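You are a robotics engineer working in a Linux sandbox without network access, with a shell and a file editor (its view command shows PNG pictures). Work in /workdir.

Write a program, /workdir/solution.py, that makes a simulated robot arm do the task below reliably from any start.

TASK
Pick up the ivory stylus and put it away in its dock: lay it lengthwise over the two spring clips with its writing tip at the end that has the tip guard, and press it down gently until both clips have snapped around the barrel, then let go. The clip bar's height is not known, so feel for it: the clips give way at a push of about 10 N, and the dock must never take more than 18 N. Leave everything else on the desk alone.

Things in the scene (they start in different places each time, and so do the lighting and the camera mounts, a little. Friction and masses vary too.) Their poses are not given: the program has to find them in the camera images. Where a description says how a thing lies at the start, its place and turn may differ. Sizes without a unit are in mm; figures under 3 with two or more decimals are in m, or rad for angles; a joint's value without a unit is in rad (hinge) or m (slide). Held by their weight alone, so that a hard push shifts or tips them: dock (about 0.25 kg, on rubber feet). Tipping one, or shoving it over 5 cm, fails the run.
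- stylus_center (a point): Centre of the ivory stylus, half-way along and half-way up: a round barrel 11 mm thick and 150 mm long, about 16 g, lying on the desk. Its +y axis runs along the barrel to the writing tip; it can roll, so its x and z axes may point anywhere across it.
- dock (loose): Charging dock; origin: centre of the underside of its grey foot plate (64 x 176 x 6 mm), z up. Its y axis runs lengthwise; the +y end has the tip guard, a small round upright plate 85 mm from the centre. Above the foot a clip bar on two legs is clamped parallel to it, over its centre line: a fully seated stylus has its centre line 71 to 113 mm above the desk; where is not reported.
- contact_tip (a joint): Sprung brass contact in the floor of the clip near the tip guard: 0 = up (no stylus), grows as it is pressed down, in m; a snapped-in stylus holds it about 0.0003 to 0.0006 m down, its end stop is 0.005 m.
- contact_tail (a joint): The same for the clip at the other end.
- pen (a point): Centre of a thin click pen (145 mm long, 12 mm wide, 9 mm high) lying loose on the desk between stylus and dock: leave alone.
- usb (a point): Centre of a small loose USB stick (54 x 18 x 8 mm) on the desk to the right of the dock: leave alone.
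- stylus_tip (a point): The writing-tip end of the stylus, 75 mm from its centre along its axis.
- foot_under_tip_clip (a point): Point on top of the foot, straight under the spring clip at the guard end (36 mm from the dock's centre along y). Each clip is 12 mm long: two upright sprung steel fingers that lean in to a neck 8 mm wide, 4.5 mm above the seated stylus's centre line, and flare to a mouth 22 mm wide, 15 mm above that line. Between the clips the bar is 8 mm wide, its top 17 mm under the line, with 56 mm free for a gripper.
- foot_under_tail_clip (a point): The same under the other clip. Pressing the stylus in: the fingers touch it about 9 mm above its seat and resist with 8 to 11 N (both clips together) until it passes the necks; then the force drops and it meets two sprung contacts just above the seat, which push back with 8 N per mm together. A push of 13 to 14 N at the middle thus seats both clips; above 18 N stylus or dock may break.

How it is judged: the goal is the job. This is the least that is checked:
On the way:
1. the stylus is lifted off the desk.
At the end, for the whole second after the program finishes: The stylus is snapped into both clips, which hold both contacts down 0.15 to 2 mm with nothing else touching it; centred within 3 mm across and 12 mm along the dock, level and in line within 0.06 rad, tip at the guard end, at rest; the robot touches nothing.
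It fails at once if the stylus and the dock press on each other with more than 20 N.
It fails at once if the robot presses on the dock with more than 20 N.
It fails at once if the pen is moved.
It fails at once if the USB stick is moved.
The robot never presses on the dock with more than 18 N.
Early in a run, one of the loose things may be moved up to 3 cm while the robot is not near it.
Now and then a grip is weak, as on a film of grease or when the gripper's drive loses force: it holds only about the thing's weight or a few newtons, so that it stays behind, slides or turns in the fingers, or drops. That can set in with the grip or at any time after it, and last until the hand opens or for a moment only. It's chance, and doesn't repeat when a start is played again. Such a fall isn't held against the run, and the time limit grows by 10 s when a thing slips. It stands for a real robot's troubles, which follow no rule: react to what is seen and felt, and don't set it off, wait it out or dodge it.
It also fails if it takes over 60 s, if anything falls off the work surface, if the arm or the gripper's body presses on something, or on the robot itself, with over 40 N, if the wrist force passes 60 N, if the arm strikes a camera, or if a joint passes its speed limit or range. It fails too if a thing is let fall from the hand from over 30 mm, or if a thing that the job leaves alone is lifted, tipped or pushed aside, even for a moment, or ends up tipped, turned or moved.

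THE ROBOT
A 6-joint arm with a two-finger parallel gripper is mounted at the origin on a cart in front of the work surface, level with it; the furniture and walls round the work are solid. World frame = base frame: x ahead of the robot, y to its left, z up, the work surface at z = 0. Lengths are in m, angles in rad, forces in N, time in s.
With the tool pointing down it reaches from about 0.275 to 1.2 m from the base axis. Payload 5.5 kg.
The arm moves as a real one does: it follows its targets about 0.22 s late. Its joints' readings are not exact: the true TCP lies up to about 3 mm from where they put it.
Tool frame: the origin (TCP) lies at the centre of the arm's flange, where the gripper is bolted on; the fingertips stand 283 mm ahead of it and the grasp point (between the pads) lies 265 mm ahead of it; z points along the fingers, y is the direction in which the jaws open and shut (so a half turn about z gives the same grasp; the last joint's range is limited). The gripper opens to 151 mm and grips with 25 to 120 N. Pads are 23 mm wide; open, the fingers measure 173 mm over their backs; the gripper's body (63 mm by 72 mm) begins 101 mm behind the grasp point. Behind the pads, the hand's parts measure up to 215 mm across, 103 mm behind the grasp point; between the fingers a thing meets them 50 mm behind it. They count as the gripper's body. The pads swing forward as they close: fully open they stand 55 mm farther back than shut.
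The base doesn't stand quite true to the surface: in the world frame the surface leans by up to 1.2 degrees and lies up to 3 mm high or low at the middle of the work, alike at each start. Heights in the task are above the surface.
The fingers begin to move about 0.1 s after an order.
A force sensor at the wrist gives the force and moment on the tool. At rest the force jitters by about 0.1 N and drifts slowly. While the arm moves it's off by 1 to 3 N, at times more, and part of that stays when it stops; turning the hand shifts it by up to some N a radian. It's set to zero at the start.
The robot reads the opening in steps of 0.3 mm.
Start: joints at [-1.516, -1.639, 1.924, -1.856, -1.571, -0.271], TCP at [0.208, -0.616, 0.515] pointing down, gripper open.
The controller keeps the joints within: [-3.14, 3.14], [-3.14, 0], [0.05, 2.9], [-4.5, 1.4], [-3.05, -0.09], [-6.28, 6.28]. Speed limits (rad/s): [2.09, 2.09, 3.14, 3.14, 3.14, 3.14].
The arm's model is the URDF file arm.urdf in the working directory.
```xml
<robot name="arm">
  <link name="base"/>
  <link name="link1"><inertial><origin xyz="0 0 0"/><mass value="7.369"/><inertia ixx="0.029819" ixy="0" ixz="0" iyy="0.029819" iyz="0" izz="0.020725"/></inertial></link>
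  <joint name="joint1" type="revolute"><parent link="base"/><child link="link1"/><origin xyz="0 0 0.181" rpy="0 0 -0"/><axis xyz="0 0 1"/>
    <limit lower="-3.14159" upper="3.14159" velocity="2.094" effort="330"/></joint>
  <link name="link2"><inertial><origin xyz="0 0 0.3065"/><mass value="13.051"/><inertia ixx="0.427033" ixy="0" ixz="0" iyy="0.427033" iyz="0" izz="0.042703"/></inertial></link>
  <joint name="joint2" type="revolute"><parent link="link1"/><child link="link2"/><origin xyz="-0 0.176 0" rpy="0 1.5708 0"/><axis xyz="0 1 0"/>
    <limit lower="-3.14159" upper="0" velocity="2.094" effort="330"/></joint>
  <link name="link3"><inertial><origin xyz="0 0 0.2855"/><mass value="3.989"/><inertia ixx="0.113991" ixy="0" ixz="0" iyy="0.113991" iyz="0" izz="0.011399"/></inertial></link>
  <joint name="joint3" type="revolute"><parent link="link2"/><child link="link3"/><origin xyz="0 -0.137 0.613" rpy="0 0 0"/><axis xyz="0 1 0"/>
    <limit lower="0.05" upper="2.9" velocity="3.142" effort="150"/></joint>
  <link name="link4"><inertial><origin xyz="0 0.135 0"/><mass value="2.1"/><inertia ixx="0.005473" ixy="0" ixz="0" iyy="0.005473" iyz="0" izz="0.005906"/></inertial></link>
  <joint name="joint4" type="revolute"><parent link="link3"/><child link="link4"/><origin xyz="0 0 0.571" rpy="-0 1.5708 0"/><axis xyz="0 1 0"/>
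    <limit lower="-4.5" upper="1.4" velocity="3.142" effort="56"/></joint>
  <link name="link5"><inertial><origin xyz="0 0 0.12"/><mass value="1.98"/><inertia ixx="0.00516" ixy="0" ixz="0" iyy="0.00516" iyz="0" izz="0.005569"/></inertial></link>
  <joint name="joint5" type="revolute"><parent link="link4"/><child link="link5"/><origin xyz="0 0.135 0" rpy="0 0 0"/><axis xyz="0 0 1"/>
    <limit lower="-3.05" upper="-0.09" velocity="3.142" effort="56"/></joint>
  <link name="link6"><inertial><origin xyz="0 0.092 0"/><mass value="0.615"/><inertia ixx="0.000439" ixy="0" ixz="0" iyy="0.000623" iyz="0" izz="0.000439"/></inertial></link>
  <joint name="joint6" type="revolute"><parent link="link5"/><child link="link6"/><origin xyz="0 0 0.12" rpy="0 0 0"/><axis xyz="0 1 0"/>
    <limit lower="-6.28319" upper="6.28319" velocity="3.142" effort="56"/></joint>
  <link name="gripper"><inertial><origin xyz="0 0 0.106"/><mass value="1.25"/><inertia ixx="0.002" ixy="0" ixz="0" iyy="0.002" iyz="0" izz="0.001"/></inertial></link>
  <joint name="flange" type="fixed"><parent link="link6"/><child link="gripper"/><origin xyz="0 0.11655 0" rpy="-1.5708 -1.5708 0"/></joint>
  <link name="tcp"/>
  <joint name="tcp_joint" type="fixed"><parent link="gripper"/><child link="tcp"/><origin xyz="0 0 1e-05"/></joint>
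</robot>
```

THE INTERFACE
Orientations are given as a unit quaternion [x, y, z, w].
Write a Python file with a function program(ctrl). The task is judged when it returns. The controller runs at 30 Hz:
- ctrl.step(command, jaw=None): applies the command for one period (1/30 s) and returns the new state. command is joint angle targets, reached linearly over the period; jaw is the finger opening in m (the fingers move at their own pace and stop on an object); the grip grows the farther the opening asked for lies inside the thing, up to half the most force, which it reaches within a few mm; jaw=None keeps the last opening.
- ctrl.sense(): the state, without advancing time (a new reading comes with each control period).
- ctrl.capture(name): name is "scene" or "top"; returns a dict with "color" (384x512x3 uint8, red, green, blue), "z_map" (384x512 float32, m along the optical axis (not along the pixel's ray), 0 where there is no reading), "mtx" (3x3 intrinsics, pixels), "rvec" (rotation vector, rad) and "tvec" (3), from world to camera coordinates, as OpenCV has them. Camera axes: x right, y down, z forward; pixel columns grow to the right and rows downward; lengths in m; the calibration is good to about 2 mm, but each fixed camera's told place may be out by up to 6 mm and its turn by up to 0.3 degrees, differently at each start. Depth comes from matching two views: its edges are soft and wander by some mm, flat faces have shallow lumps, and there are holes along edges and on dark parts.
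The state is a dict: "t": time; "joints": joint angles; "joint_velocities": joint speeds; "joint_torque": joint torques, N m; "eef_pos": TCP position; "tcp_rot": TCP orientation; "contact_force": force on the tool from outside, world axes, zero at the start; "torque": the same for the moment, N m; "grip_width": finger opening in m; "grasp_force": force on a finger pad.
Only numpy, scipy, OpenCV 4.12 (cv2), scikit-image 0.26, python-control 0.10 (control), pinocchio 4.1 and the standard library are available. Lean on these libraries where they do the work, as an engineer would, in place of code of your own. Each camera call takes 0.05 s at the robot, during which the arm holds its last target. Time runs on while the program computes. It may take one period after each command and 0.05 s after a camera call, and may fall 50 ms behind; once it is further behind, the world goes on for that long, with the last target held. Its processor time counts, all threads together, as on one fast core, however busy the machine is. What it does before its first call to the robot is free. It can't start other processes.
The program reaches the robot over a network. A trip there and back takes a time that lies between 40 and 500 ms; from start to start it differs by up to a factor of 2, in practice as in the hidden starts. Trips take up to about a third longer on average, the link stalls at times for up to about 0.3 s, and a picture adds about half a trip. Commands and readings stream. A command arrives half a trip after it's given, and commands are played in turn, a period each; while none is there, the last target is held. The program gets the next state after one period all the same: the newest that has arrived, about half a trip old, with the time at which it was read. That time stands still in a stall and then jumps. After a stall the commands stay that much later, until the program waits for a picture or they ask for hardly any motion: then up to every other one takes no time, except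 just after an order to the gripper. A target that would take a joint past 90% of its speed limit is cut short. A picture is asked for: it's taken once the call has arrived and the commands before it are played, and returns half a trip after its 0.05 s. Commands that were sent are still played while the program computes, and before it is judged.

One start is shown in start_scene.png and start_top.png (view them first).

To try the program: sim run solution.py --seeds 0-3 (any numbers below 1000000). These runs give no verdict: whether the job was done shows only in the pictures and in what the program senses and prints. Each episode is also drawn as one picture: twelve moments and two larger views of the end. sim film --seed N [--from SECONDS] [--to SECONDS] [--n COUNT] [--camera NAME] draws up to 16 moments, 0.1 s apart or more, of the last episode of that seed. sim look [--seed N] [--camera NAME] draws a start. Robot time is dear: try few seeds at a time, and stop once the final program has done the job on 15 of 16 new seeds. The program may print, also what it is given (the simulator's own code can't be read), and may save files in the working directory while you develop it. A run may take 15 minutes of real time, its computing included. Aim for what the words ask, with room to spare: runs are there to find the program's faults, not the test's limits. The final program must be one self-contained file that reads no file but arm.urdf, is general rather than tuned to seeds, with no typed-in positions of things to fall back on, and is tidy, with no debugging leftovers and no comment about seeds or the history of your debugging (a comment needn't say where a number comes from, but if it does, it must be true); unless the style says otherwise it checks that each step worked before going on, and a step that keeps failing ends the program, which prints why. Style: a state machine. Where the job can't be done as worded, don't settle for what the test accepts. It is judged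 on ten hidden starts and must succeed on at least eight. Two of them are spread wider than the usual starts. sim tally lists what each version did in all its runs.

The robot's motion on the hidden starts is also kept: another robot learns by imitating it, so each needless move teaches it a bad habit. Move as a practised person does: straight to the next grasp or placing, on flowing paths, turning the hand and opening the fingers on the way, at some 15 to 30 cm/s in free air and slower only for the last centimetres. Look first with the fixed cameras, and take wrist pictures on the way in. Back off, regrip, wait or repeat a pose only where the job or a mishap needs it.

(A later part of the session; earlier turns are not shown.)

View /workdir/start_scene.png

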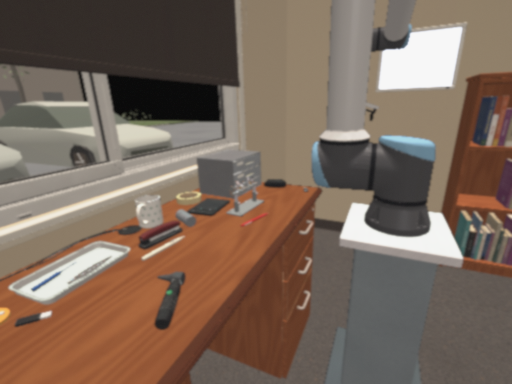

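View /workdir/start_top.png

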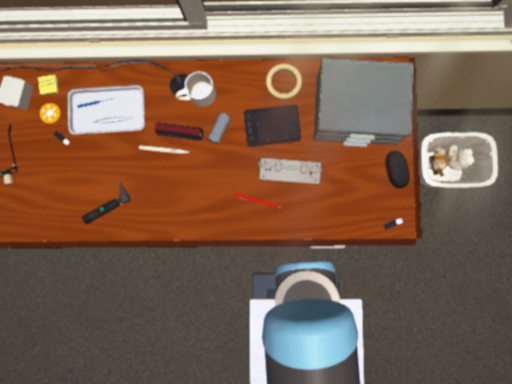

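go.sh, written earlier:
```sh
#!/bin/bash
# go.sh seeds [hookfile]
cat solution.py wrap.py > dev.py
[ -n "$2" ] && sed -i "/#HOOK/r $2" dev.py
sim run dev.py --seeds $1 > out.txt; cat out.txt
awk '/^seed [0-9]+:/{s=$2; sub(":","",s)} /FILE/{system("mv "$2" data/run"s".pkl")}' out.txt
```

```bash
cd /workdir && cat -n solution.py | sed -n 1,480p
```

```bash
cd /workdir && cat -n solution.py | sed -n 480,1000p; cat ed.py go.sh
```

```text
     1	"""Pick up the stylus and snap it into its dock.
     2	
     3	States:  survey -> reach -> grasp -> carry -> press -> release -> withdraw
     4	Mishaps: locate (the stylus is not where it was thought to be), set_down (it hangs too
     5	         askew in the fingers), push_home (it lies in the clips but is not known to be seated)
     6	
     7	All geometry is in the desk frame: the world frame levelled to the desk, as the top camera
     8	sees it. The arm is tied to that frame by sighting the blue cap on its wrist, which lies on
     9	the tool axis. Lengths are in m, angles in rad, forces in N.
    10	"""
    11	from collections import Counter, deque
    12	from copy import copy
    13	from itertools import product
    14	
    15	import cv2
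    16	import numpy as np
    17	import pinocchio as pin
    18	from scipy.optimize import least_squares
    19	from scipy.spatial import cKDTree
    20	from scipy.spatial.transform import Rotation
    21	
    22	DT = 1 / 30
    23	UP = np.array([0.0, 0.0, 1.0])
    24	
    25	# Stylus and dock
    26	RADIUS = 0.0055
    27	HALF_LENGTH = 0.075
    28	FOOT = np.array([0.032, 0.088, 0.006])  # half width, half length, thickness
    29	CLIP_Y = 0.036
    30	CLIP_TOP = 0.015            # above the seated stylus's axis
    31	GUARD_Y = 0.085
    32	SEAT_RANGE = (0.071, 0.113)
    33	GUARD_GAP = 0.0015          # the stylus goes in this far off centre, away from the guard
    34	
    35	# Hand
    36	FINGERTIP = 0.283           # shut fingertips, ahead of the flange
    37	SENSOR = 0.11655            # moments are given about a point this far behind the flange
    38	CAP_TOP = 0.1707            # top of the wrist cap, behind the flange
    39	CAP_RIM = 0.008             # the cap's outline is read this far under its top ...
    40	CAP_OUTLINE = (0.0256, 0.022, 0.04626)  # ... where its radius is this polynomial of the sight line's slope
    41	FINGER_OUTLINE = ((0.028, 0.038, 0.05),    # at these heights over its tip, a finger has
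    42	                  (0.0115, 0.0125, 0.021),  # this half width
    43	                  (0.011, 0.022, 0.035))    # and this thickness
    44	JAW_OPEN = 0.026
    45	JAW_NARROW = 0.019
    46	MID_GRIP = 0.012            # a grip up to this far from the centre comes to lie between the clips
    47	TAIL_GRIP = -0.058          # a grip here comes to lie beyond the tail clip
    48	FIRM_GRIP = 35.0
    49	JAW_EMPTY = 0.002           # a reading under this means that nothing is held
    50	GRASP_HEIGHT = 0.0014       # shut fingertips above the desk
    51	PAD_SWING = 0.001           # the pads advance this much while they squeeze
    52	PAD_DEPTH = RADIUS - GRASP_HEIGHT - PAD_SWING  # held stylus's axis, behind the shut fingertips
    53	
    54	# Motion
    55	SPEED = 0.28
    56	TURN_SPEED = 1.7
    57	ARM_LAG = 0.22
    58	LOOK_HEIGHT = 0.06          # fingertips above the desk for the second look at the stylus
    59	HOVER = 0.042               # stylus above its seat for the last look at the dock
    60	FEEL_FROM = 0.014           # stylus above its seat where feeling starts
    61	MAX_TILT = 0.55
    62	
    63	# Pressing
    64	SEAT_FORCE = 13.3
    65	PROBE_FORCE = 10.8          # the most that is asked of a contact that has not given way
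    66	ARM_STIFFNESS = 13e3
    67	CONTACT_STIFFNESS = 8e3     # the two sprung contacts
    68	HARD_STIFFNESS = 30e3       # anything else that the stylus may meet
    69	FEEL_SPEED = 0.006
    70	CREEP_SPEED = 0.0004
    71	FLARE_SPEED = 0.003         # sideways, off a flare that is touched on one side only
    72	SIDE_YIELD = 0.00025        # m/s per N of sideways force, between the clips' fingers
    73	
    74	MAX_VISITS = 6
    75	
    76	
    77	class Failure(Exception):
    78	    """The job cannot go on."""
    79	
    80	
    81	def heading(yaw):
    82	    return np.array([np.cos(yaw), np.sin(yaw), 0.0])
    83	
    84	
    85	def wrap(angle, period=2 * np.pi):
    86	    return (angle + period / 2) % period - period / 2
    87	
    88	
    89	def smoothstep(u):
    90	    u = np.clip(u, 0, 1)
    91	    return u * u * (3 - 2 * u)
    92	
    93	
    94	def axes(yaw, pitch=0.0):
    95	    """Frame with x along the heading, raised by pitch, and z upwards."""
    96	    return Rotation.from_euler("ZY", [yaw, -pitch]).as_matrix()
    97	
    98	
    99	def placed(points, centre, yaw, pitch=0.0):
   100	    return points @ axes(yaw, pitch).T + centre
   101	
   102	
   103	# ---------------------------------------------------------------------------- vision
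   104	
   105	STYLUS_SHAPE = np.array([[x, r * np.cos(a), r * np.sin(a)]
   106	                         for x, r in ((-HALF_LENGTH, RADIUS), (0.05, RADIUS), (HALF_LENGTH, 0.0016))
   107	                         for a in np.arange(12) * np.pi / 6])
   108	FOOT_SHAPE = np.array([[x * FOOT[1], y * FOOT[0], z * FOOT[2]]
   109	                       for x in (-1, 1) for y in (-1, 1) for z in (-1, 0)])
   110	
   111	
   112	class Camera:
   113	    """A fixed camera, whose told pose is corrected from what it sees of the desk."""
   114	
   115	    def __init__(self, shot):
   116	        self.mtx = np.asarray(shot["mtx"], float)
   117	        self.rot = cv2.Rodrigues(np.asarray(shot["rvec"], float))[0]
   118	        self.pos = -self.rot.T @ np.ravel(shot["tvec"])
   119	        rows, cols = np.indices(shot["z_map"].shape)
   120	        self.rays = (np.dstack([cols, rows, np.ones_like(cols)]) @ np.linalg.inv(self.mtx).T).astype("f4")
   121	        self._level(shot)
   122	
   123	    def _level(self, shot):
   124	        cloud = self.cloud(shot["z_map"])[::2, ::2]
   125	        colour = shot["color"][::2, ::2].astype("f4")
   126	        near = (abs(cloud[..., 2]) < 0.025) & (cloud[..., 0] > 0.28) & (abs(cloud[..., 1]) < 0.65)
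   127	        if near.sum() < 500:
   128	            raise Failure("the desk is not in view")
   129	        wood = np.median(colour[near], axis=0)
   130	        self.hue = hue = wood / np.linalg.norm(wood)
   131	        bare = near & (colour @ hue > 0.993 * np.linalg.norm(colour, axis=2))
   132	        points = cloud[cv2.erode(bare.astype("u1"), np.ones((3, 3))) > 0].astype(float)
   133	        self.desk_outline = cv2.convexHull(points[:, :2].astype("f4"))
   134	        for _ in range(3):
   135	            basis = np.c_[points[:, :2], np.ones(len(points))]
   136	            plane = np.linalg.lstsq(basis, points[:, 2], rcond=None)[0]
   137	            error = basis @ plane - points[:, 2]
   138	            points = points[abs(error) < 2.5 * error.std()]
   139	        self.desk_normal = np.array([-plane[0], -plane[1], 1]) / np.hypot(np.hypot(*plane[:2]), 1)
   140	        self.desk_point = points.mean(axis=0)
   141	        level = Rotation.align_vectors([UP], [self.desk_normal])[0].as_matrix()
   142	        self.correct(level, self.desk_point, self.desk_point * [1, 1, 0])
   143	        # Colour direction along which wood of any shade reads 0 and grey as bright as it reads 1.
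   144	        whiteness = np.ones(3) - hue.sum() * hue
   145	        self.whiteness = (whiteness / (whiteness.sum() * wood.max())).astype("f4")
   146	
   147	    def correct(self, turn, seen, true):
   148	        """Move the camera rigidly, so that the point it put at `seen` comes to `true`."""
   149	        self.pos = turn @ (self.pos - seen) + true
   150	        self.rot = self.rot @ turn.T
   151	
   152	    def cloud(self, depth):
   153	        depth = np.where(depth > 0, depth, np.nan).astype("f4")
   154	        return (self.rays * depth[..., None]) @ self.rot.astype("f4") + self.pos.astype("f4")
   155	
   156	    def project(self, points):
   157	        pixels = (points - self.pos) @ (self.mtx @ self.rot).T
   158	        return pixels[..., :2] / pixels[..., 2:]
   159	
   160	
   161	class View:
   162	    """One picture from a camera."""
   163	
   164	    def __init__(self, camera, shot):
   165	        self.camera = camera
   166	        self.colour = shot["color"].astype("f4")
   167	        self.cloud = camera.cloud(shot["z_map"])
   168	        height = self.cloud[..., 2]
   169	        self.pale = np.where(height < -0.025, 0, self.colour @ camera.whiteness).astype("f4")
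   170	        raised = cv2.dilate((height > 0.025).astype("u1"), np.ones((5, 5))) > 0
   171	        self.clear = ~raised & np.isfinite(height)  # where things on the desk are not hidden
   172	
   173	    def sample(self, image, points):
   174	        pixels = self.camera.project(points).astype("f4")
   175	        return cv2.remap(image.astype("f4"), pixels[..., 0], pixels[..., 1], cv2.INTER_LINEAR)
   176	
   177	    def wood(self):
   178	        return self.colour @ self.camera.hue > 0.988 * np.linalg.norm(self.colour, axis=2)
   179	
   180	    def covered_by(self, points):
   181	        """The pixels that a convex thing and its blur take up."""
   182	        mask = np.zeros(self.clear.shape, "u1")
   183	        cv2.fillConvexPoly(mask, cv2.convexHull(np.round(self.camera.project(points)).astype("i4")), 1)
   184	        return cv2.dilate(mask, cv2.getStructuringElement(cv2.MORPH_ELLIPSE, (5, 5))) > 0
   185	
   186	    def without(self, points):
   187	        """The same view with a known thing blanked out."""
   188	        view = copy(self)
   189	        view.clear = self.clear & ~self.covered_by(points)
   190	        return view
   191	
   192	    def moved(self, offset):
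   193	        """The same view with everything on the desk seen further along by `offset`."""
   194	        view = copy(self)
   195	        view.camera = copy(self.camera)
   196	        view.camera.pos = self.camera.pos + offset
   197	        return view
   198	
   199	    def points_near(self, centre, yaw, reach):
   200	        """The depth points round a place, in its own frame."""
   201	        near = (abs(self.cloud[..., 0] - centre[0]) < reach) & (abs(self.cloud[..., 1] - centre[1]) < reach)
   202	        return (self.cloud[near] - [*centre[:2], 0]) @ axes(yaw)
   203	
   204	
   205	class Patch:
   206	    """The part of an image round a convex thing, to be compared with the thing's silhouette."""
   207	
   208	    SUBPIXELS = 4
   209	    BLUR = 0.9
   210	
   211	    def __init__(self, camera, image, usable, points, margin=5):
   212	        self.camera = camera
   213	        pixels = camera.project(points)
   214	        self.corner = np.clip(pixels.min(axis=0).astype(int) - margin, 0, np.array(image.shape[::-1]) - 2)
   215	        end = np.maximum(pixels.max(axis=0).astype(int) + margin + 2, self.corner + 2)
   216	        window = np.s_[self.corner[1]:end[1], self.corner[0]:end[0]]
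   217	        self.size = image[window].shape
   218	        around = cv2.dilate((self.silhouette(points) > 0.2).astype("u1"), np.ones((2 * margin - 1,) * 2))
   219	        self.mask = usable[window] & (around > 0)
   220	        self.values = image[window][self.mask].astype(float)
   221	
   222	    def silhouette(self, points):
   223	        fine = (self.camera.project(points) - self.corner + 0.5) * self.SUBPIXELS - 0.5
   224	        canvas = np.zeros(np.multiply(self.size, self.SUBPIXELS), "u1")
   225	        cv2.fillConvexPoly(canvas, cv2.convexHull(np.round(fine * 16).astype("i4")), 255, cv2.LINE_AA, 4)
   226	        coarse = cv2.resize(canvas, self.size[::-1], interpolation=cv2.INTER_AREA)
   227	        return cv2.GaussianBlur(coarse.astype("f4") / 255, (0, 0), self.BLUR)
   228	
   229	    def residual(self, points):
   230	        """What the silhouette, at its best contrast, leaves unexplained."""
   231	        if len(self.values) < 10:
   232	            return np.zeros(len(self.values))
   233	        model = self.silhouette(points)[self.mask].astype(float)
   234	        model -= model.mean()
   235	        values = self.values - self.values.mean()
   236	        return values - model * max(model @ values, 0) / (model @ model + 1e-6)
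   237	
   238	
   239	def fit_silhouette(patches, shape, start, steps, spread):
   240	    """Best parameters of shape(parameters), and the share of the patches' contrast explained."""
   241	    start, steps = np.array(start, float), np.array(steps)
   242	
   243	    def misfit(x):
   244	        points = shape(start + x * steps)
   245	        return np.concatenate([patch.residual(points) for patch in patches] + [0.1 * x * steps / spread])
   246	
   247	    def slopes(x):
   248	        return np.array([misfit(x + d) - misfit(x - d) for d in np.eye(len(x)) / 2]).T
   249	
   250	    fit = least_squares(misfit, np.zeros(len(start)), slopes, method="lm", max_nfev=8, ftol=1e-3)
   251	    contrast = sum(p.values.var() * len(p.values) for p in patches if len(p.values) >= 10)
   252	    return start + fit.x * steps, (1 - 2 * fit.cost / contrast if contrast > 0 else 0.0)
   253	
   254	
   255	def fit_on_desk(views, points, height, pose):
   256	    """Refine the pose (x, y, yaw) of a pale thing that lies on the desk."""
   257	    def shape(p):
   258	        return placed(points, [p[0], p[1], height], p[2])
   259	
   260	    patches = [Patch(v.camera, v.pale, v.clear, shape(pose)) for v in views]
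   261	    return fit_silhouette(patches, shape, pose, [0.0015, 0.0015, 0.02], [0.01, 0.01, 0.15])
   262	
   263	
   264	def search_desk(views, half_length, half_width, near=None):
   265	    """Up to three rough poses of a pale rectangle, anywhere on the desk or near a given pose."""
   266	    cell, gap, band = 0.004, 0.007, 0.009
   267	    if near is None:
   268	        outline = views[0].camera.desk_outline[:, 0]
   269	        low, high, yaws = outline.min(axis=0), outline.max(axis=0), np.arange(0, np.pi, 0.1)
   270	    else:
   271	        low, high, yaws = near[:2] - 0.045, near[:2] + 0.049, near[2] + np.arange(-7, 8) * 0.08
   272	    half = int(np.hypot(half_length + gap + band, half_width + gap + band) / cell) + 1
   273	    xs, ys = (np.arange(a - half * cell, b + half * cell, cell) for a, b in zip(low, high))
   274	    grid = np.dstack([*np.meshgrid(xs, ys, indexing="ij"), np.full((len(xs), len(ys)), RADIUS)])
   275	    weight = sum(v.sample(v.clear, grid) for v in views)
   276	    evidence = sum(v.sample(np.clip(v.pale / 0.3 - 1, -1, 1) * v.clear, grid) for v in views)
   277	    evidence = (evidence / np.maximum(weight, 1)).astype("f4")
   278	    dx, dy = np.mgrid[-half:half + 1, -half:half + 1] * cell
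   279	    scores = []
   280	    for yaw in yaws:
   281	        outside = np.maximum(abs(dx * np.cos(yaw) + dy * np.sin(yaw)) - half_length,
   282	                             abs(dy * np.cos(yaw) - dx * np.sin(yaw)) - half_width)
   283	        inner, ring = outside < 0, (outside > gap) & (outside < gap + band)
   284	        template = (inner / inner.sum() - ring / ring.sum()).astype("f4") / 2
   285	        scores.append(cv2.matchTemplate(evidence, template, cv2.TM_CCORR))
   286	    scores = np.array(scores)
   287	    enough = max(0.25, 0.7 * scores.max())
   288	    poses = []
   289	    while len(poses) < 3 and scores.max() > enough:
   290	        k, i, j = np.unravel_index(scores.argmax(), scores.shape)
   291	        poses.append(np.array([xs[i + half], ys[j + half], yaws[k]]))
   292	        scores[:, max(i - 15, 0):i + 16, max(j - 15, 0):j + 17] = 0
   293	    return poses
   294	
   295	
   296	def best_fit(views, points, height, guesses, least_quality):
   297	    fits = [fit_on_desk(views, points, height, guess) for guess in guesses]
   298	    pose, quality = max(fits, key=lambda fit: fit[1], default=(None, 0))
   299	    return pose if quality > least_quality else None
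   300	
   301	
   302	def find_stylus(views, foot, near=None):
   303	    """Pose (x, y, yaw towards the writing tip) of the stylus on the desk, or None."""
   304	    views = [view.without(placed(FOOT_SHAPE, [*foot[:2], FOOT[2]], foot[2])) for view in views]
   305	    guesses = search_desk(views, HALF_LENGTH - 0.005, RADIUS - 0.001, near)
   306	    if near is None:
   307	        guesses += [guess + [0, 0, np.pi] for guess in guesses]
   308	    return best_fit(views, STYLUS_SHAPE, RADIUS, guesses, 0.78 if near is None else 0.62)
   309	
   310	
   311	def find_foot(views, near=None):
   312	    """Pose (x, y, yaw) of the dock's foot plate, or None. Both its ends look alike."""
   313	    guesses = search_desk(views, FOOT[1], FOOT[0], near)
   314	    return best_fit(views, FOOT_SHAPE, FOOT[2], guesses, 0.82 if near is None else 0.7)
   315	
   316	
   317	def estimate_seat(top, foot):
   318	    """Rough height of a seated stylus's axis, from the tops of the clips."""
   319	    points = top.points_near(foot, foot[2], 0.06)
   320	    heights = points[(abs(abs(points[:, 0]) - CLIP_Y) < 0.008) & (abs(points[:, 1]) < 0.014), 2]
   321	    if len(heights) < 20 or heights.max() < SEAT_RANGE[0] - 0.015:
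   322	        raise Failure("no clips are seen over the dock's foot")
   323	    return float(np.clip(np.sort(heights)[-20:].mean() - 0.0015, *SEAT_RANGE))
   324	
   325	
   326	def guard_evidence(views, foot, seat):
   327	    """Positive if the tip guard stands at the end that the foot's yaw points to."""
   328	    across, up = np.meshgrid(np.linspace(-0.009, 0.009, 10), np.linspace(-0.006, 0.006, 7))
   329	    evidence = 0.0
   330	    for end in (1, -1):
   331	        plate = placed(np.dstack([np.full_like(up, end * GUARD_Y), across, up]), [*foot[:2], seat], foot[2])
   332	        for view in views:
   333	            distance = np.linalg.norm(view.cloud - plate.mean(axis=(0, 1)).astype("f4"), axis=2)
   334	            filled = np.where(np.isnan(distance), 0.7, np.clip((0.07 - distance) / 0.04, 0, 1))
   335	            evidence += end * view.sample(filled, plate).mean()
   336	    return evidence
   337	
   338	
   339	def find_wrist_cap(top, expected, link):
   340	    """Centre of the top of the blue wrist cap, or None. `link` points along the wrist's link."""
   341	    blue = (top.colour[..., 2] > 1.15 * top.colour[..., 0] + 5).astype("u1")
   342	    offset = top.cloud - expected.astype("f4")
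   343	    near = (np.hypot(offset[..., 0], offset[..., 1]) < 0.065) & (abs(offset[..., 2]) < 0.025)
   344	    face = near & (cv2.erode(blue, np.ones((13, 13))) > 0)
   345	    if face.sum() < 300:
   346	        return None
   347	    centre = np.r_[top.cloud[face, :2].mean(axis=0), np.median(top.cloud[face, 2])].astype(float)
   348	    # The outline is read on the side away from the camera, and not where the link joins.
   349	    spokes = np.array([heading(a) for a in np.arange(90) * np.pi / 45])
   350	    sight = top.camera.pos - centre
   351	    spokes = spokes[(spokes @ sight < 0.05 * sight[2]) & (spokes @ link < 0.64)]
   352	    outline = np.polyval(CAP_OUTLINE, spokes @ sight / sight[2])
   353	    for _ in range(2):
   354	        radii = outline[:, None] + np.arange(-0.0119, 0.007, 0.0002)
   355	        profiles = top.sample(top.colour, centre - CAP_RIM * UP + spokes[:, None] * radii[..., None])
   356	        # The background's share of each sample, whatever the shading of the cap's rounded edge.
   357	        cap, beyond = profiles[:, :10].mean(axis=1), profiles[:, -6:].mean(axis=1)
   358	        beyond -= cap * (np.sum(cap * beyond, axis=1) / np.sum(cap * cap, axis=1))[:, None]
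   359	        contrast = np.linalg.norm(beyond, axis=1)
   360	        inside = np.einsum("src,sc->sr", profiles, beyond) < 0.5 * contrast[:, None] ** 2
   361	        excess, good = 0.2 * inside.sum(axis=1) - 12, contrast > 12  # in mm
   362	        if good.sum() < 15:
   363	            return None
   364	        fit = least_squares(lambda c: (spokes[:, :2] @ c - excess)[good], [0.0, 0.0], loss="cauchy", f_scale=0.4)
   365	        centre[:2] += fit.x / 1000
   366	    return centre if np.median(abs(fit.fun)) < 1 else None
   367	
   368	
   369	def choose_grip(views, obstacles, stylus):
   370	    """Place along the stylus and opening at which the fingers keep clear of its neighbours."""
   371	    centre = np.r_[stylus[:2], RADIUS]
   372	    body = placed(STYLUS_SHAPE, centre, stylus[2])
   373	    # Low things show by their colour, tall ones by their height.
   374	    clutter = [view.without(body).clear & ~view.wood() for view in views]
   375	    tall = obstacles.points[obstacles.tree.query_ball_point(centre[:2], 0.12)]
   376	    tall = (tall - centre * [1, 1, 0]) @ axes(stylus[2])
   377	    levels, half_widths, thicknesses = FINGER_OUTLINE
   378	    tall_length = np.interp(tall[:, 2] + 0.004, levels, half_widths) + 0.007
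   379	    tall_width = np.interp(tall[:, 2] + 0.004, levels, thicknesses) + 0.007
   380	
   381	    def crowding(grip):
   382	        """About how many square millimetres of other things lie in the fingers' way."""
   383	        offset, jaw = grip
   384	        length, width = half_widths[0] + 0.004, jaw / 2 + thicknesses[0] + 0.004
   385	        along, across = np.meshgrid(np.arange(-length, length, 0.001), np.arange(-width, width, 0.001))
   386	        footprint = placed(np.dstack([along + offset, across, 0 * along]), centre, stylus[2])
   387	        in_way = (abs(tall[:, 0] - offset) < tall_length) & (abs(tall[:, 1]) < jaw / 2 + tall_width)
   388	        return 15 * in_way.sum() + sum(view.sample(image, footprint).sum() for view, image in zip(views, clutter))
   389	
   390	    def drawback(grip):
   391	        offset, jaw = grip
   392	        off_centre = 1000 * abs(offset) if abs(offset) <= MID_GRIP else 20 if offset == TAIL_GRIP else 28
   393	        return off_centre + 3 * (jaw < JAW_OPEN)
   394	
   395	    offsets = (0.0, MID_GRIP / 2, -MID_GRIP / 2, MID_GRIP, -MID_GRIP, TAIL_GRIP, 0.025, -0.025, 0.04, -0.04)
   396	    grip = min(product(offsets, (JAW_OPEN, JAW_NARROW)), key=lambda grip: crowding(grip) + drawback(grip))
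   397	    if crowding(grip) > 200:
   398	        raise Failure("there is no room for the fingers round the stylus")
   399	    return grip
   400	
   401	
   402	def find_raised_stylus(scene, background, pivot, yaw, pitches, offset=0.0):
   403	    """Pitch of a raised stylus whose point at `offset` is near `pivot`, and how well it is seen (0 to 1)."""
   404	    body = STYLUS_SHAPE - [offset, 0, 0]
   405	    fresh = np.clip((scene.colour[..., 1] - background - 10) / 70, 0, 1)
   406	    poses = [placed(body, pivot, yaw, pitch) for pitch in pitches]
   407	    patch = Patch(scene.camera, fresh, scene.colour[..., 1] > 70, np.vstack(poses))
   408	    best = int(np.argmin([np.sum(patch.residual(points) ** 2) for points in poses]))
   409	    across = axes(yaw)[:, 1]
   410	
   411	    def shape(p):
   412	        return placed(body, pivot + p[1] * across + p[2] * UP, yaw, p[0])
   413	
   414	    patch = Patch(scene.camera, fresh, scene.colour[..., 1] > 70, poses[best])
   415	    fit, quality = fit_silhouette([patch], shape, [pitches[best], 0, 0], [0.03, 0.002, 0.002], [0.3, 0.003, 0.003])
   416	    return fit[0], quality
   417	
   418	
   419	class Obstacles:
   420	    """Everything that stands on the desk, for keeping the hand's path above it."""
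   421	
   422	    def __init__(self, top):
   423	        points = top.cloud[(top.cloud[..., 2] > 0.02) & (top.cloud[..., 2] < 0.3)]
   424	        self.points = points[points[:, 0] > top.camera.desk_outline[:, 0, 0].min()]
   425	        self.tree = cKDTree(self.points[:, :2])
   426	
   427	    def add_dock(self, pose, seat):
   428	        ridge = np.r_[pose[:2], seat + 0.01] + np.outer(np.linspace(-GUARD_Y, GUARD_Y, 18), heading(pose[2]))
   429	        self.points = np.vstack([self.points, ridge])
   430	        self.tree = cKDTree(self.points[:, :2])
   431	
   432	    def height(self, places, radius):
   433	        return np.array([self.points[hits, 2].max(initial=0.0)
   434	                         for hits in self.tree.query_ball_point(places[:, :2], radius)])
   435	
   436	
   437	# ---------------------------------------------------------------------------- motion
   438	
   439	def curve(start, goal, first, second, turn=(0.0, 1.0)):
   440	    """Poses along a cubic Bezier curve; the hand turns over the given share of the way."""
   441	    u = np.linspace(0, 1, 120)[:, None]
   442	    places = (1 - u) ** 3 * start[:3] + 3 * u * (1 - u) * ((1 - u) * first + u * second) + u ** 3 * goal[:3]
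   443	    return np.c_[places, start[3:] + smoothstep((u - turn[0]) / (turn[1] - turn[0])) * (goal[3:] - start[3:])]
   444	
   445	
   446	def descent(start, goal):
   447	    """A short path that lines up first and ends straight down."""
   448	    drop = max(start[2] - goal[2], 0) * UP
   449	    return curve(start, goal, goal[:3] + drop, goal[:3] + 0.7 * drop, (0.0, 0.6))
   450	
   451	
   452	def flight(start, goal, obstacles, load=None):
   453	    """The lowest arc that clears the obstacles and comes to the goal from above.
   454	
   455	    `load` is the place of a held stylus's centre along the tool's x axis.
   456	    """
   457	    loaded = load is not None
   458	    span = goal[:3] - start[:3]
   459	    rise = min(0.04, 0.2 * np.linalg.norm(span))
   460	    # Discs (place along the tool's x axis, radius) that cover the fingers and what they carry.
   461	    discs = [(0.0, 0.04)] + [(load + x, 0.03) for x in (-0.055, 0.0, 0.055)] if loaded else [(0.0, 0.06)]
   462	    margin = 0.025 if loaded else 0.045
   463	    arcs = []
   464	    for extra in np.arange(0, 0.16, 0.02):
   465	        first = start[:3] + (0.0 if loaded else 0.3) * span * [1, 1, 0]
   466	        second = goal[:3] - 0.1 * span * [1, 1, 0]
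   467	        first[2] = max(start[2], goal[2]) + extra
   468	        second[2] = goal[2] + rise + extra
   469	        path = curve(start, goal, first, second, (0.15, 0.9) if loaded else (0.0, 0.9))
   470	        probes = path[::3]
   471	        shortfall = 0.0
   472	        for offset, radius in discs:
   473	            places = probes[:, :2] + offset * np.c_[np.cos(probes[:, 3]), np.sin(probes[:, 3])]
   474	            under_way = np.minimum(*(np.linalg.norm(places - places[end], axis=1) for end in (0, -1))) > 0.02
   475	            heights = obstacles.height(places, radius)
   476	            shortfall = np.max(heights + margin - probes[:, 2], where=under_way & (heights > 0), initial=shortfall)
   477	        if shortfall == 0:
   478	            return path
   479	        arcs.append((shortfall + 0.1 * extra, path))
   480	    return min(arcs, key=lambda arc: arc[0])[1]
```

```text
   480	    return min(arcs, key=lambda arc: arc[0])[1]
   481	
   482	
   483	class Arm:
   484	    """Drives the hand by its pose in the desk frame: x, y, z of the shut fingertips, yaw, pitch."""
   485	
   486	    def __init__(self, ctrl, model, desk_point, desk_normal):
   487	        self.ctrl, self.model, self.data = ctrl, model, model.createData()
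   488	        self.frame = model.getFrameId("tcp")
   489	        self.to_world = Rotation.align_vectors([desk_normal], [UP])[0].as_matrix()
   490	        self.origin = desk_point - self.to_world @ (desk_point * [1, 1, 0])
   491	        self.state = ctrl.sense()
   492	        self.joints = np.array(self.state["joints"], float)
   493	        self.jaw = None
   494	        tool_x = self.tool()[1][:, 0]
   495	        self.pose = np.r_[self.fingertips(), np.arctan2(tool_x[1], tool_x[0]), 0.0]
   496	        self.home = self.pose.copy()
   497	        self.lean = pin.log3(self.tool()[1] @ self.attitude(self.pose).T)  # fades in the first move
   498	
   499	    @staticmethod
   500	    def attitude(pose):
   501	        return axes(pose[3], pose[4]) * [1, -1, -1]
   502	
   503	    def tool(self):
   504	        """Measured place and attitude of the flange."""
   505	        return (self.to_world.T @ (self.state["eef_pos"] - self.origin),
   506	                self.to_world.T @ Rotation.from_quat(self.state["tcp_rot"]).as_matrix())
   507	
   508	    def fingertips(self):
   509	        flange, attitude = self.tool()
   510	        return flange + FINGERTIP * attitude[:, 2]
   511	
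   512	    def wrench(self):
   513	        return np.r_[self.state["contact_force"] @ self.to_world, self.state["torque"] @ self.to_world]
   514	
   515	    def sight(self, top):
   516	        """Correct the arm's place in the desk frame from a picture taken while it stood still."""
   517	        self.state = self.ctrl.sense()
   518	        expected = self.pose[:3] - (FINGERTIP + CAP_TOP) * self.attitude(self.pose)[:, 2]
   519	        seen = find_wrist_cap(top, expected, -heading(self.joints[0]))
   520	        if seen is None:
   521	            return False
   522	        flange, attitude = self.tool()
   523	        error = seen - (flange - CAP_TOP * attitude[:, 2])
   524	        self.origin = self.origin - self.to_world @ error
   525	        self.pose[:3] += error
   526	        return True
   527	
   528	    def nearest_yaw(self, yaw, period, place, limit):
   529	        """The equivalent of yaw nearest to the present one that the last joint can reach."""
   530	        neutral = self.home[3] + np.arctan2(place[1], place[0]) - np.arctan2(self.home[1], self.home[0])
   531	        options = neutral + wrap(yaw - neutral, period) + period * np.arange(-1, 2)
   532	        return min(options[abs(options - neutral) < limit], key=lambda a: abs(a - self.pose[3]))
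   533	
   534	    def step(self, pose=None):
   535	        if pose is not None:
   536	            self.pose = np.array(pose, float)
   537	            self.lean *= 0.9
   538	            attitude = pin.exp3(self.lean) @ self.attitude(self.pose)
   539	            flange = self.origin + self.to_world @ (self.pose[:3] - FINGERTIP * attitude[:, 2])
   540	            self.joints = self._solve(flange, self.to_world @ attitude)
   541	        self.state = self.ctrl.step(self.joints, self.jaw)
   542	
   543	    def _solve(self, flange, attitude):
   544	        joints = self.joints.copy()
   545	        for _ in range(10):
   546	            pin.framesForwardKinematics(self.model, self.data, joints)
   547	            now = self.data.oMf[self.frame]
   548	            error = np.r_[flange - now.translation, pin.log3(attitude @ now.rotation.T)]
   549	            if abs(error).max() < 1e-6:
   550	                return joints
   551	            jacobian = pin.computeFrameJacobian(self.model, self.data, joints, self.frame, pin.LOCAL_WORLD_ALIGNED)
   552	            joints += np.linalg.solve(jacobian, error)
   553	        raise Failure("a pose is out of the arm's reach")
   554	
   555	    def wait(self, seconds, until=None):
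   556	        """Hold still; True as soon as `until` holds."""
   557	        for _ in range(round(seconds / DT)):
   558	            if until and until():
   559	                return True
   560	            self.step()
   561	        return False
   562	
   563	    def follow(self, path, speed=SPEED, ramp=0.55, abort=None):
   564	        """Run along a path with smooth ends. If `abort` turns true, brake and return False."""
   565	        change = np.diff(path, axis=0)
   566	        cost = np.hypot(np.linalg.norm(change[:, :3], axis=1) / speed,
   567	                        np.linalg.norm(change[:, 3:] * [1, 3], axis=1) / TURN_SPEED)
   568	        progress = np.r_[0, np.cumsum(cost + 1e-9)]
   569	        window = np.hanning(round(ramp / DT) + 2)[1:-1]
   570	        rates = np.convolve(np.ones(max(int(np.ceil(progress[-1] / DT)), 1)), window)
   571	        rates *= progress[-1] / rates.sum()
   572	        done, brake, aborted = 0.0, 1.0, False
   573	        for rate in rates:
   574	            aborted = aborted or bool(abort and abort())
   575	            brake -= aborted * DT / 0.3
   576	            if brake <= 0:
   577	                break
   578	            done += rate * brake
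   579	            self.step([np.interp(done, progress, column) for column in path.T])
   580	        return not aborted
   581	
   582	    def shift(self, offset, **pace):
   583	        return self.follow(np.array([self.pose, self.pose + [*offset, 0, 0]]), **pace)
   584	
   585	
   586	# ---------------------------------------------------------------------------- the job
   587	
   588	class Job:
   589	    """The state machine. Each state does one step, checks it and returns the next state."""
   590	
   591	    def __init__(self, ctrl):
   592	        self.ctrl = ctrl
   593	        self.model = pin.buildModelFromUrdf("arm.urdf")
   594	        self.visits = Counter()
   595	        self.cameras = {}
   596	        self.arm = self.obstacles = self.background = None
   597	        self.stylus = self.dock = self.seat = None
   598	        self.scene_bias = np.zeros(3)  # what the scene camera, true at the dock, is out by at the stylus
   599	        self.missed = False     # whether the last look from above the stylus did not show it
   600	        self.facing = 1         # +1 if the writing tip lies along the tool's x axis, else -1
   601	        self.askew = 0.0        # pitch of the held stylus against the hand
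   602	        self.offset = 0.0       # place of the grip, from the stylus's centre towards its tip
   603	
   604	    def run(self):
   605	        state = self.survey
   606	        while state:
   607	            name = state.__name__
   608	            self.visits[name] += 1
   609	            if self.visits[name] > MAX_VISITS:
   610	                raise Failure(f"the step '{name}' keeps failing")
   611	            self.note(name)
   612	            state = state()
   613	
   614	    def note(self, text):
   615	        print(f"{self.ctrl.sense()['t']:5.1f} s  {text}")
   616	
   617	    def look(self):
   618	        """Top and scene view, once the arm has caught up with its target."""
   619	        self.arm.wait(ARM_LAG)
   620	        shots = {name: self.ctrl.capture(name) for name in ("scene", "top")}
   621	        return [View(self.cameras[name], shots[name]) for name in ("top", "scene")]
   622	
   623	    def track_dock(self, views):
   624	        pose = find_foot(views, self.dock)
   625	        if pose is not None:
   626	            if np.linalg.norm(pose[:2] - self.dock[:2]) > 0.005:
   627	                self.note("the dock has moved")
   628	                self.obstacles.add_dock(pose, self.seat)
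   629	            self.dock = pose
   630	        return pose is not None
   631	
   632	    def over_seat(self, height, depth=PAD_DEPTH):
   633	        """Hand pose that puts the point `depth` behind the fingertips this high over the seat."""
   634	        centre = np.r_[self.dock[:2], self.seat + height] + (self.offset - GUARD_GAP) * heading(self.dock[2])
   635	        yaw = self.arm.nearest_yaw(self.dock[2] + (self.facing < 0) * np.pi, 2 * np.pi, centre, 5.5)
   636	        pitch = -self.facing * self.askew
   637	        return np.r_[centre - depth * axes(yaw, pitch)[:, 2], yaw, pitch]
   638	
   639	    def over_stylus(self, height):
   640	        place = np.r_[self.stylus[:2], height] + self.offset * heading(self.stylus[2])
   641	        return np.r_[place, self.arm.nearest_yaw(self.stylus[2], np.pi, place, 2.6), 0.0]
   642	
   643	    def lost(self):
   644	        """Whether the fingers have shut with nothing between them."""
   645	        return self.arm.state["grip_width"] < JAW_EMPTY
   646	
   647	    def open_hand(self, jaw=JAW_OPEN):
   648	        self.arm.jaw = jaw
   649	        if not self.arm.wait(2.5, lambda: self.arm.state["grip_width"] > 2 * RADIUS + 0.004):
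   650	            raise Failure("the hand does not open")
   651	
   652	    def lies_in_dock(self, scene):
   653	        centre = np.r_[self.dock[:2], self.seat + 0.004]
   654	        return find_raised_stylus(scene, self.background, centre, self.dock[2], [0.0])[1] > 0.25
   655	
   656	    # States
   657	
   658	    def survey(self):
   659	        """Level the cameras, find dock and stylus, and register the scene camera to the top one."""
   660	        shots = {name: self.ctrl.capture(name) for name in ("top", "scene")}
   661	        self.cameras = {name: Camera(shot) for name, shot in shots.items()}
   662	        top, scene = (View(self.cameras[name], shot) for name, shot in shots.items())
   663	        self.dock = find_foot([top])
   664	        self.stylus = None if self.dock is None else find_stylus([top], self.dock)
   665	        if self.stylus is None:
   666	            self.note("the top camera does not show both dock and stylus")
   667	            return self.survey
   668	        dock = find_foot([scene], self.dock)
   669	        if dock is None:
   670	            self.note("the scene camera does not show the dock")
   671	            return self.survey
   672	        stylus, turn = find_stylus([scene], dock, self.stylus), 0.0
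   673	        by_top = (self.stylus - self.dock)[:2]
   674	        by_scene = None if stylus is None else (stylus - dock)[:2]
   675	        if by_scene is not None and np.linalg.norm(by_scene - by_top) < 0.009:
   676	            turn = np.clip(wrap(np.arctan2(*by_scene) - np.arctan2(*by_top)), -0.012, 0.012)
   677	            self.scene_bias = np.r_[by_top, 0] - axes(turn) @ np.r_[by_scene, 0]
   678	        elif self.visits["survey"] == 1:
   679	            self.note("the cameras disagree: something may have moved between the pictures")
   680	            return self.survey
   681	        scene.camera.correct(axes(turn), np.r_[dock[:2], 0], np.r_[self.dock[:2], 0])
   682	        scene = View(scene.camera, shots["scene"])
   683	
   684	        self.seat = estimate_seat(top, self.dock)
   685	        if guard_evidence([top, scene], self.dock, self.seat) < 0:
   686	            self.dock[2] += np.pi
   687	        self.obstacles = Obstacles(top)
   688	        self.background = scene.colour[..., 1]
   689	        normal = top.camera.desk_normal + scene.camera.desk_normal
   690	        self.arm = Arm(self.ctrl, self.model, top.camera.desk_point, normal / np.linalg.norm(normal))
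   691	        return self.reach
   692	
   693	    def reach(self):
   694	        """Fly to just above the stylus and look again, at it, at the dock and at the wrist."""
   695	        self.arm.jaw = JAW_OPEN
   696	        self.offset = 0.0
   697	        height = max(LOOK_HEIGHT, self.obstacles.height(self.stylus[None], 0.055)[0] + 0.02)
   698	        self.arm.follow(flight(self.arm.pose, self.over_stylus(height), self.obstacles))
   699	        views = self.look()
   700	        if not self.arm.sight(views[0]):
   701	            self.note("the wrist cap is not seen")
   702	            return self.reach
   703	        self.track_dock(views)
   704	        self.background = np.maximum(self.background, views[1].colour[..., 1])
   705	        views[1] = views[1].moved(self.scene_bias)
   706	        stylus = find_stylus(views, self.dock, self.stylus)
   707	        missed_before, self.missed = self.missed, stylus is None
   708	        # If it is missed again where a fresh search has just found it, the arm is hiding it.
   709	        if self.missed and not missed_before:
   710	            self.note("the stylus is not seen where it was")
   711	            return self.locate
   712	        if not self.missed:
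   713	            moved, self.stylus = np.linalg.norm((stylus - self.stylus)[:2]), stylus
   714	            if self.visits["locate"] and moved > 0.005:
   715	                self.note("the stylus may still be rolling")
   716	                return self.reach
   717	        self.offset, self.arm.jaw = choose_grip(views, self.obstacles, self.stylus)
   718	        return self.grasp
   719	
   720	    def grasp(self):
   721	        """Go down round the barrel and squeeze it."""
   722	        arm = self.arm
   723	        goal, opening = self.over_stylus(GRASP_HEIGHT), arm.jaw
   724	        arm.follow(descent(arm.pose, goal), speed=0.15, ramp=0.6)
   725	        arm.wait(0.15)
   726	        for jaw in np.r_[np.linspace(opening, 2 * RADIUS, 6)[1:], np.linspace(2 * RADIUS, 0, 8)[1:]]:
   727	            arm.jaw = jaw
   728	            arm.step(goal + [0, 0, PAD_SWING * (jaw <= 2 * RADIUS), 0, 0])
   729	        closed = arm.wait(1.5, lambda: arm.state["grip_width"] < 2 * RADIUS + 0.001)
   730	        firm = closed and arm.wait(0.7, lambda: arm.state["grasp_force"] > FIRM_GRIP or self.lost())
   731	        if self.lost() or not closed:
   732	            self.note("the fingers did not close on the stylus")
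   733	            return self.locate
   734	        if not firm:
   735	            self.note("the grip is weak: gripping again")
   736	            self.open_hand(opening)
   737	            return self.grasp
   738	        self.facing = 1 if np.cos(goal[3] - self.stylus[2]) > 0 else -1
   739	        self.askew = 0.0
   740	        return self.carry
   741	
   742	    def carry(self):
   743	        """Fly to above the clips, and see there how dock, wrist and stylus stand."""
   744	        arm = self.arm
   745	        path = flight(arm.pose, self.over_seat(HOVER), self.obstacles, -self.facing * self.offset)
   746	        if not arm.follow(path, abort=self.lost):
   747	            self.note("the stylus slipped out of the fingers")
   748	            return self.locate
   749	        views = self.look()
   750	        if not arm.sight(views[0]):
   751	            self.note("the wrist cap is not seen: going by the earlier sighting")
   752	        if self.lost():
   753	            self.note("the stylus slipped out of the fingers")
   754	            return self.locate
   755	        if not self.track_dock(views):
   756	            self.note("the dock is not seen")
   757	            return self.carry
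   758	        yaw = arm.pose[3] + (self.facing < 0) * np.pi
   759	        pivot = arm.fingertips() - PAD_DEPTH * arm.tool()[1][:, 2]
   760	        pitches = np.linspace(-1.3, 1.3, 27)
   761	        pitch, quality = find_raised_stylus(views[1], self.background, pivot, yaw, pitches, self.offset)
   762	        if quality > 0.35 and abs(pitch) > 0.12:
   763	            self.askew += pitch
   764	            self.note(f"the stylus has turned {self.askew:.2f} rad in the fingers")
   765	            if abs(self.askew) > MAX_TILT:
   766	                return self.set_down
   767	        return self.press
   768	
   769	    def press(self):
   770	        """Lower the held stylus into the clips and press until it is seated."""
   771	        arm = self.arm
   772	        if abs(self.offset) > MID_GRIP and self.offset != TAIL_GRIP:  # the fingers are over a clip
   773	            self.approach(self.over_seat(CLIP_TOP + PAD_DEPTH + 0.003), gripping=True)
   774	            arm.wait(ARM_LAG)
   775	            return self.locate if self.lost() else self.push_home
   776	        start = self.over_seat(FEEL_FROM)
   777	        zero = self.approach(start, gripping=True)
   778	        for _ in range(4):
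   779	            outcome, side = self.feel_down(start[2] - FEEL_FROM, zero, gripping=True)
   780	            self.note(f"press: {outcome}")
   781	            if outcome != "caught":
   782	                break
   783	            arm.shift(0.0025 * UP + np.sign(side) * 0.002 * axes(start[3])[:, 1], ramp=0.25)
   784	            arm.wait(1.0, lambda: (arm.wrench() - zero)[2] < 3)
   785	        if outcome == "seated":
   786	            return self.release
   787	        if outcome == "lost":
   788	            return self.locate
   789	        if outcome in ("blocked", "caught"):
   790	            arm.shift((HOVER - FEEL_FROM) * UP, speed=0.1)
   791	            return self.carry
   792	        return self.push_home
   793	
   794	    def push_home(self):
   795	        """Let go of the stylus in the clips and push on its middle with the shut fingertips."""
   796	        arm = self.arm
   797	        self.open_hand()
   798	        self.askew = self.offset = 0.0
   799	        above = self.over_seat(FEEL_FROM + 0.004, -RADIUS)
   800	        lift = np.r_[arm.pose[:2], max(above[2], arm.pose[2]) + 0.3 * np.linalg.norm(above[:2] - arm.pose[:2])]
   801	        arm.follow(curve(arm.pose, above, lift, lift, (0.5, 1.0)), speed=0.12, ramp=0.4)
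   802	        arm.wait(ARM_LAG)
   803	        arm.jaw = 0.0
   804	        if not arm.wait(2.0, self.lost):
   805	            raise Failure("the fingers do not shut above the stylus")
   806	        start = self.over_seat(FEEL_FROM - 0.002, -RADIUS)
   807	        zero = self.approach(start, gripping=False)
   808	        outcome, _ = self.feel_down(start[2] - (FEEL_FROM - 0.002), zero, gripping=False)
   809	        self.note(f"push: {outcome}")
   810	        return self.withdraw if outcome == "seated" else self.locate
   811	
   812	    def release(self):
   813	        """Ease off the push and open the fingers."""
   814	        self.arm.jaw = JAW_OPEN
   815	        self.arm.shift(0.0015 * UP, ramp=0.2)
   816	        self.open_hand()
   817	        return self.withdraw
   818	
   819	    def withdraw(self):
   820	        """Rise clear of the dock and see that the stylus has stayed in it."""
   821	        self.arm.shift(0.06 * UP, speed=0.2)
   822	        if self.lies_in_dock(View(self.cameras["scene"], self.ctrl.capture("scene"))):
   823	            self.note("the stylus is seated in its dock")
   824	            return None
   825	        self.note("the stylus is not seen in the dock")
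   826	        return self.locate
   827	
   828	    def locate(self):
   829	        """Find a stylus that has got away, moving the arm out of the view only if need be."""
   830	        arm = self.arm
   831	        arm.jaw = JAW_OPEN
   832	        over_dock = np.linalg.norm(arm.pose[:2] - self.dock[:2]) < 0.1
   833	        rise = (self.seat + HOVER if over_dock else LOOK_HEIGHT) - arm.pose[2]
   834	        if rise > 0.005:
   835	            arm.shift(rise * UP, speed=0.2)
   836	        for aside in (False, True):
   837	            if aside:
   838	                goal = np.r_[arm.home[:3] + 0.3 * (arm.pose[:3] - arm.home[:3]) * [1, 1, 0], 0.0, 0.0]
   839	                goal[3] = arm.nearest_yaw(arm.pose[3], np.pi, goal, 2.6)
   840	                arm.follow(flight(arm.pose, goal, self.obstacles))
   841	            views = self.look()
   842	            self.track_dock(views)
   843	            stylus = find_stylus([views[0], views[1].moved(self.scene_bias)], self.dock)
   844	            if stylus is not None:
   845	                self.stylus = stylus
   846	                return self.reach
   847	            if self.lies_in_dock(views[1]):
   848	                self.askew = self.offset = 0.0
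   849	                arm.follow(flight(arm.pose, self.over_seat(HOVER), self.obstacles))
   850	                return self.push_home
   851	        raise Failure("the stylus is neither free on the desk nor in the clips")
   852	
   853	    def set_down(self):
   854	        """Put a stylus that hangs askew back where it was picked up, as level as the hand can."""
   855	        arm = self.arm
   856	        tilt = np.clip(self.askew, -MAX_TILT, MAX_TILT)
   857	        height = RADIUS + (HALF_LENGTH + abs(self.offset)) * abs(np.sin(self.askew - tilt)) + 0.008
   858	        yaw = arm.nearest_yaw(self.stylus[2] + (self.facing < 0) * np.pi, 2 * np.pi, self.stylus, 5.5)
   859	        above = np.r_[self.over_stylus(height + 0.08)[:3], yaw, -self.facing * tilt]
   860	        arm.shift(HALF_LENGTH * UP)
   861	        arm.follow(flight(arm.pose, above, self.obstacles, -self.facing * self.offset))
   862	        arm.shift(-0.08 * UP, speed=0.12)
   863	        self.open_hand()
   864	        return self.locate
   865	
   866	    # Feeling for the seat
   867	
   868	    def approach(self, start, gripping):
   869	        """Come down to where feeling starts; returns the force sensor's reading without contact."""
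   870	        arm, readings = self.arm, []
   871	
   872	        def trouble():
   873	            readings.append(arm.wrench())
   874	            return (gripping and self.lost()) or readings[-1][2] - readings[0][2] > 3
   875	
   876	        arm.follow(descent(arm.pose, start), speed=0.06, ramp=0.45, abort=trouble)
   877	        return np.mean(readings[:7], axis=0)
   878	
   879	    def feel_down(self, seat, zero, gripping):
   880	        """Go down by feel to the seating force; `seat` is the fingertips' expected height there.
   881	
   882	        The readings are old by the time an order acts, so the target is never put further down
   883	        than would give the force allowed if a contact began right at the last reading.
   884	        Returns the last sideways force after one of these outcomes:
   885	        seated; laid (in the clips' mouths, with a grip that cannot press); unsure (firm, but not
   886	        as two snapped clips are); slid (nothing firm was met); caught (on a clip's flare);
   887	        blocked (well above the clips); lost (the hand is empty).
   888	        """
   889	        arm = self.arm
   890	        along, across = axes(arm.pose[3]).T[:2]
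   891	        readings = deque(maxlen=3)
   892	        floor = seat + 0.002 if gripping else seat - 0.007
   893	        touch, peak, giving, snapped = None, 0.0, False, False
   894	        last_time = arm.state["t"]
   895	        for _ in range(round(15 / DT)):
   896	            readings.append(arm.wrench() - zero)
   897	            force, moment = np.split(np.mean(readings, axis=0), 2)
   898	            push, height = force[2], arm.fingertips()[2]
   899	            lever = (SENSOR + FINGERTIP - PAD_DEPTH * gripping) * arm.tool()[1][:, 2]
   900	            side = -(moment - np.cross(lever, push * UP)) @ along / lever[2]
   901	            if gripping and self.lost():
   902	                return "lost", side
   903	            if push > SEAT_FORCE - 1.1 or abs(side) > 7:
   904	                break
   905	            can_press = arm.state["grasp_force"] > FIRM_GRIP and self.offset != TAIL_GRIP
   906	            if gripping and not can_press and (height < seat + 0.0095 or push > 2):
   907	                return "laid", side
   908	            if height < floor:
   909	                return "slid", side
   910	
   911	            if not giving:  # the clips give way when a push is borne over some travel
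   912	                touch = None if push < 3.5 else touch or height
   913	                giving = touch is not None and touch - height > 0.001
   914	                floor = min(floor, touch - 0.012) if touch else floor
   915	            peak = max(peak, push)
   916	            snapped = snapped or (giving and peak > 5 and push < 0.3 * peak)
   917	            travel = touch - height if touch else 0.0
   918	            if gripping and push > PROBE_FORCE - 1.3 and travel < 0.0004 and abs(side) > 1.5:
   919	                return "caught", side
   920	
   921	            goal = min(PROBE_FORCE + 5e3 * travel, SEAT_FORCE)
   922	            stiffness = CONTACT_STIFFNESS if giving else HARD_STIFFNESS
   923	            safe = height - goal / ARM_STIFFNESS - (goal - readings[-1][2]) / stiffness
   924	            room = arm.pose[2] - safe
   925	            least = CREEP_SPEED if room > -0.0002 else -FEEL_SPEED * (push > 6)
   926	            down = np.clip(room / (2 * DT), least, FEEL_SPEED)
   927	            sideways = SIDE_YIELD * (side - np.clip(side, -0.3, 0.3))
   928	            if not giving and abs(side) > max(0.6, 0.6 * push):  # on one flare only
   929	                down, sideways = 0.0, FLARE_SPEED * np.sign(side)
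   930	            if arm.state["t"] == last_time:  # no news over the link
   931	                down = sideways = 0.0
   932	            last_time = arm.state["t"]
   933	            arm.step(arm.pose + DT * np.r_[gripping * sideways * across - down * UP, 0, 0])
   934	        else:
   935	            return "slid", side
   936	
   937	        if not gripping:
   938	            return ("seated" if height < seat + 0.005 or snapped else "blocked"), side
   939	        if not snapped and height > seat + 0.007 and abs(side) > 1.5:
   940	            return "caught", side
   941	        if height > seat + 0.017:
   942	            return "blocked", side
   943	        # With one clip left open, the push would bear well to one side of the stylus's middle.
   944	        off_centre = (moment - np.cross(lever, force)) @ across / push - self.facing * self.offset
   945	        return ("seated" if snapped and touch - height > 0.007 and abs(off_centre) < 0.02 else "unsure"), side
   946	
   947	
   948	def program(ctrl):
   949	    try:
   950	        Job(ctrl).run()
   951	    except Failure as reason:
   952	        print(f"Stopped: {reason}.")
s=open('solution.py').read()
def rep(a,b,n=1):
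    global s
    assert s.count(a)==n,(a,s.count(a))
    s=s.replace(a,b)
def block(a,b,new):
    global s
    i=s.index(a);j=s.index(b,i);s=s[:i]+new+s[j:]
def save():open('solution.py','w').write(s)
#!/bin/bash
# go.sh seeds [hookfile]
cat solution.py wrap.py > dev.py
[ -n "$2" ] && sed -i "/#HOOK/r $2" dev.py
sim run dev.py --seeds $1 > out.txt; cat out.txt
awk '/^seed [0-9]+:/{s=$2; sub(":","",s)} /FILE/{system("mv "$2" data/run"s".pkl")}' out.txt
```

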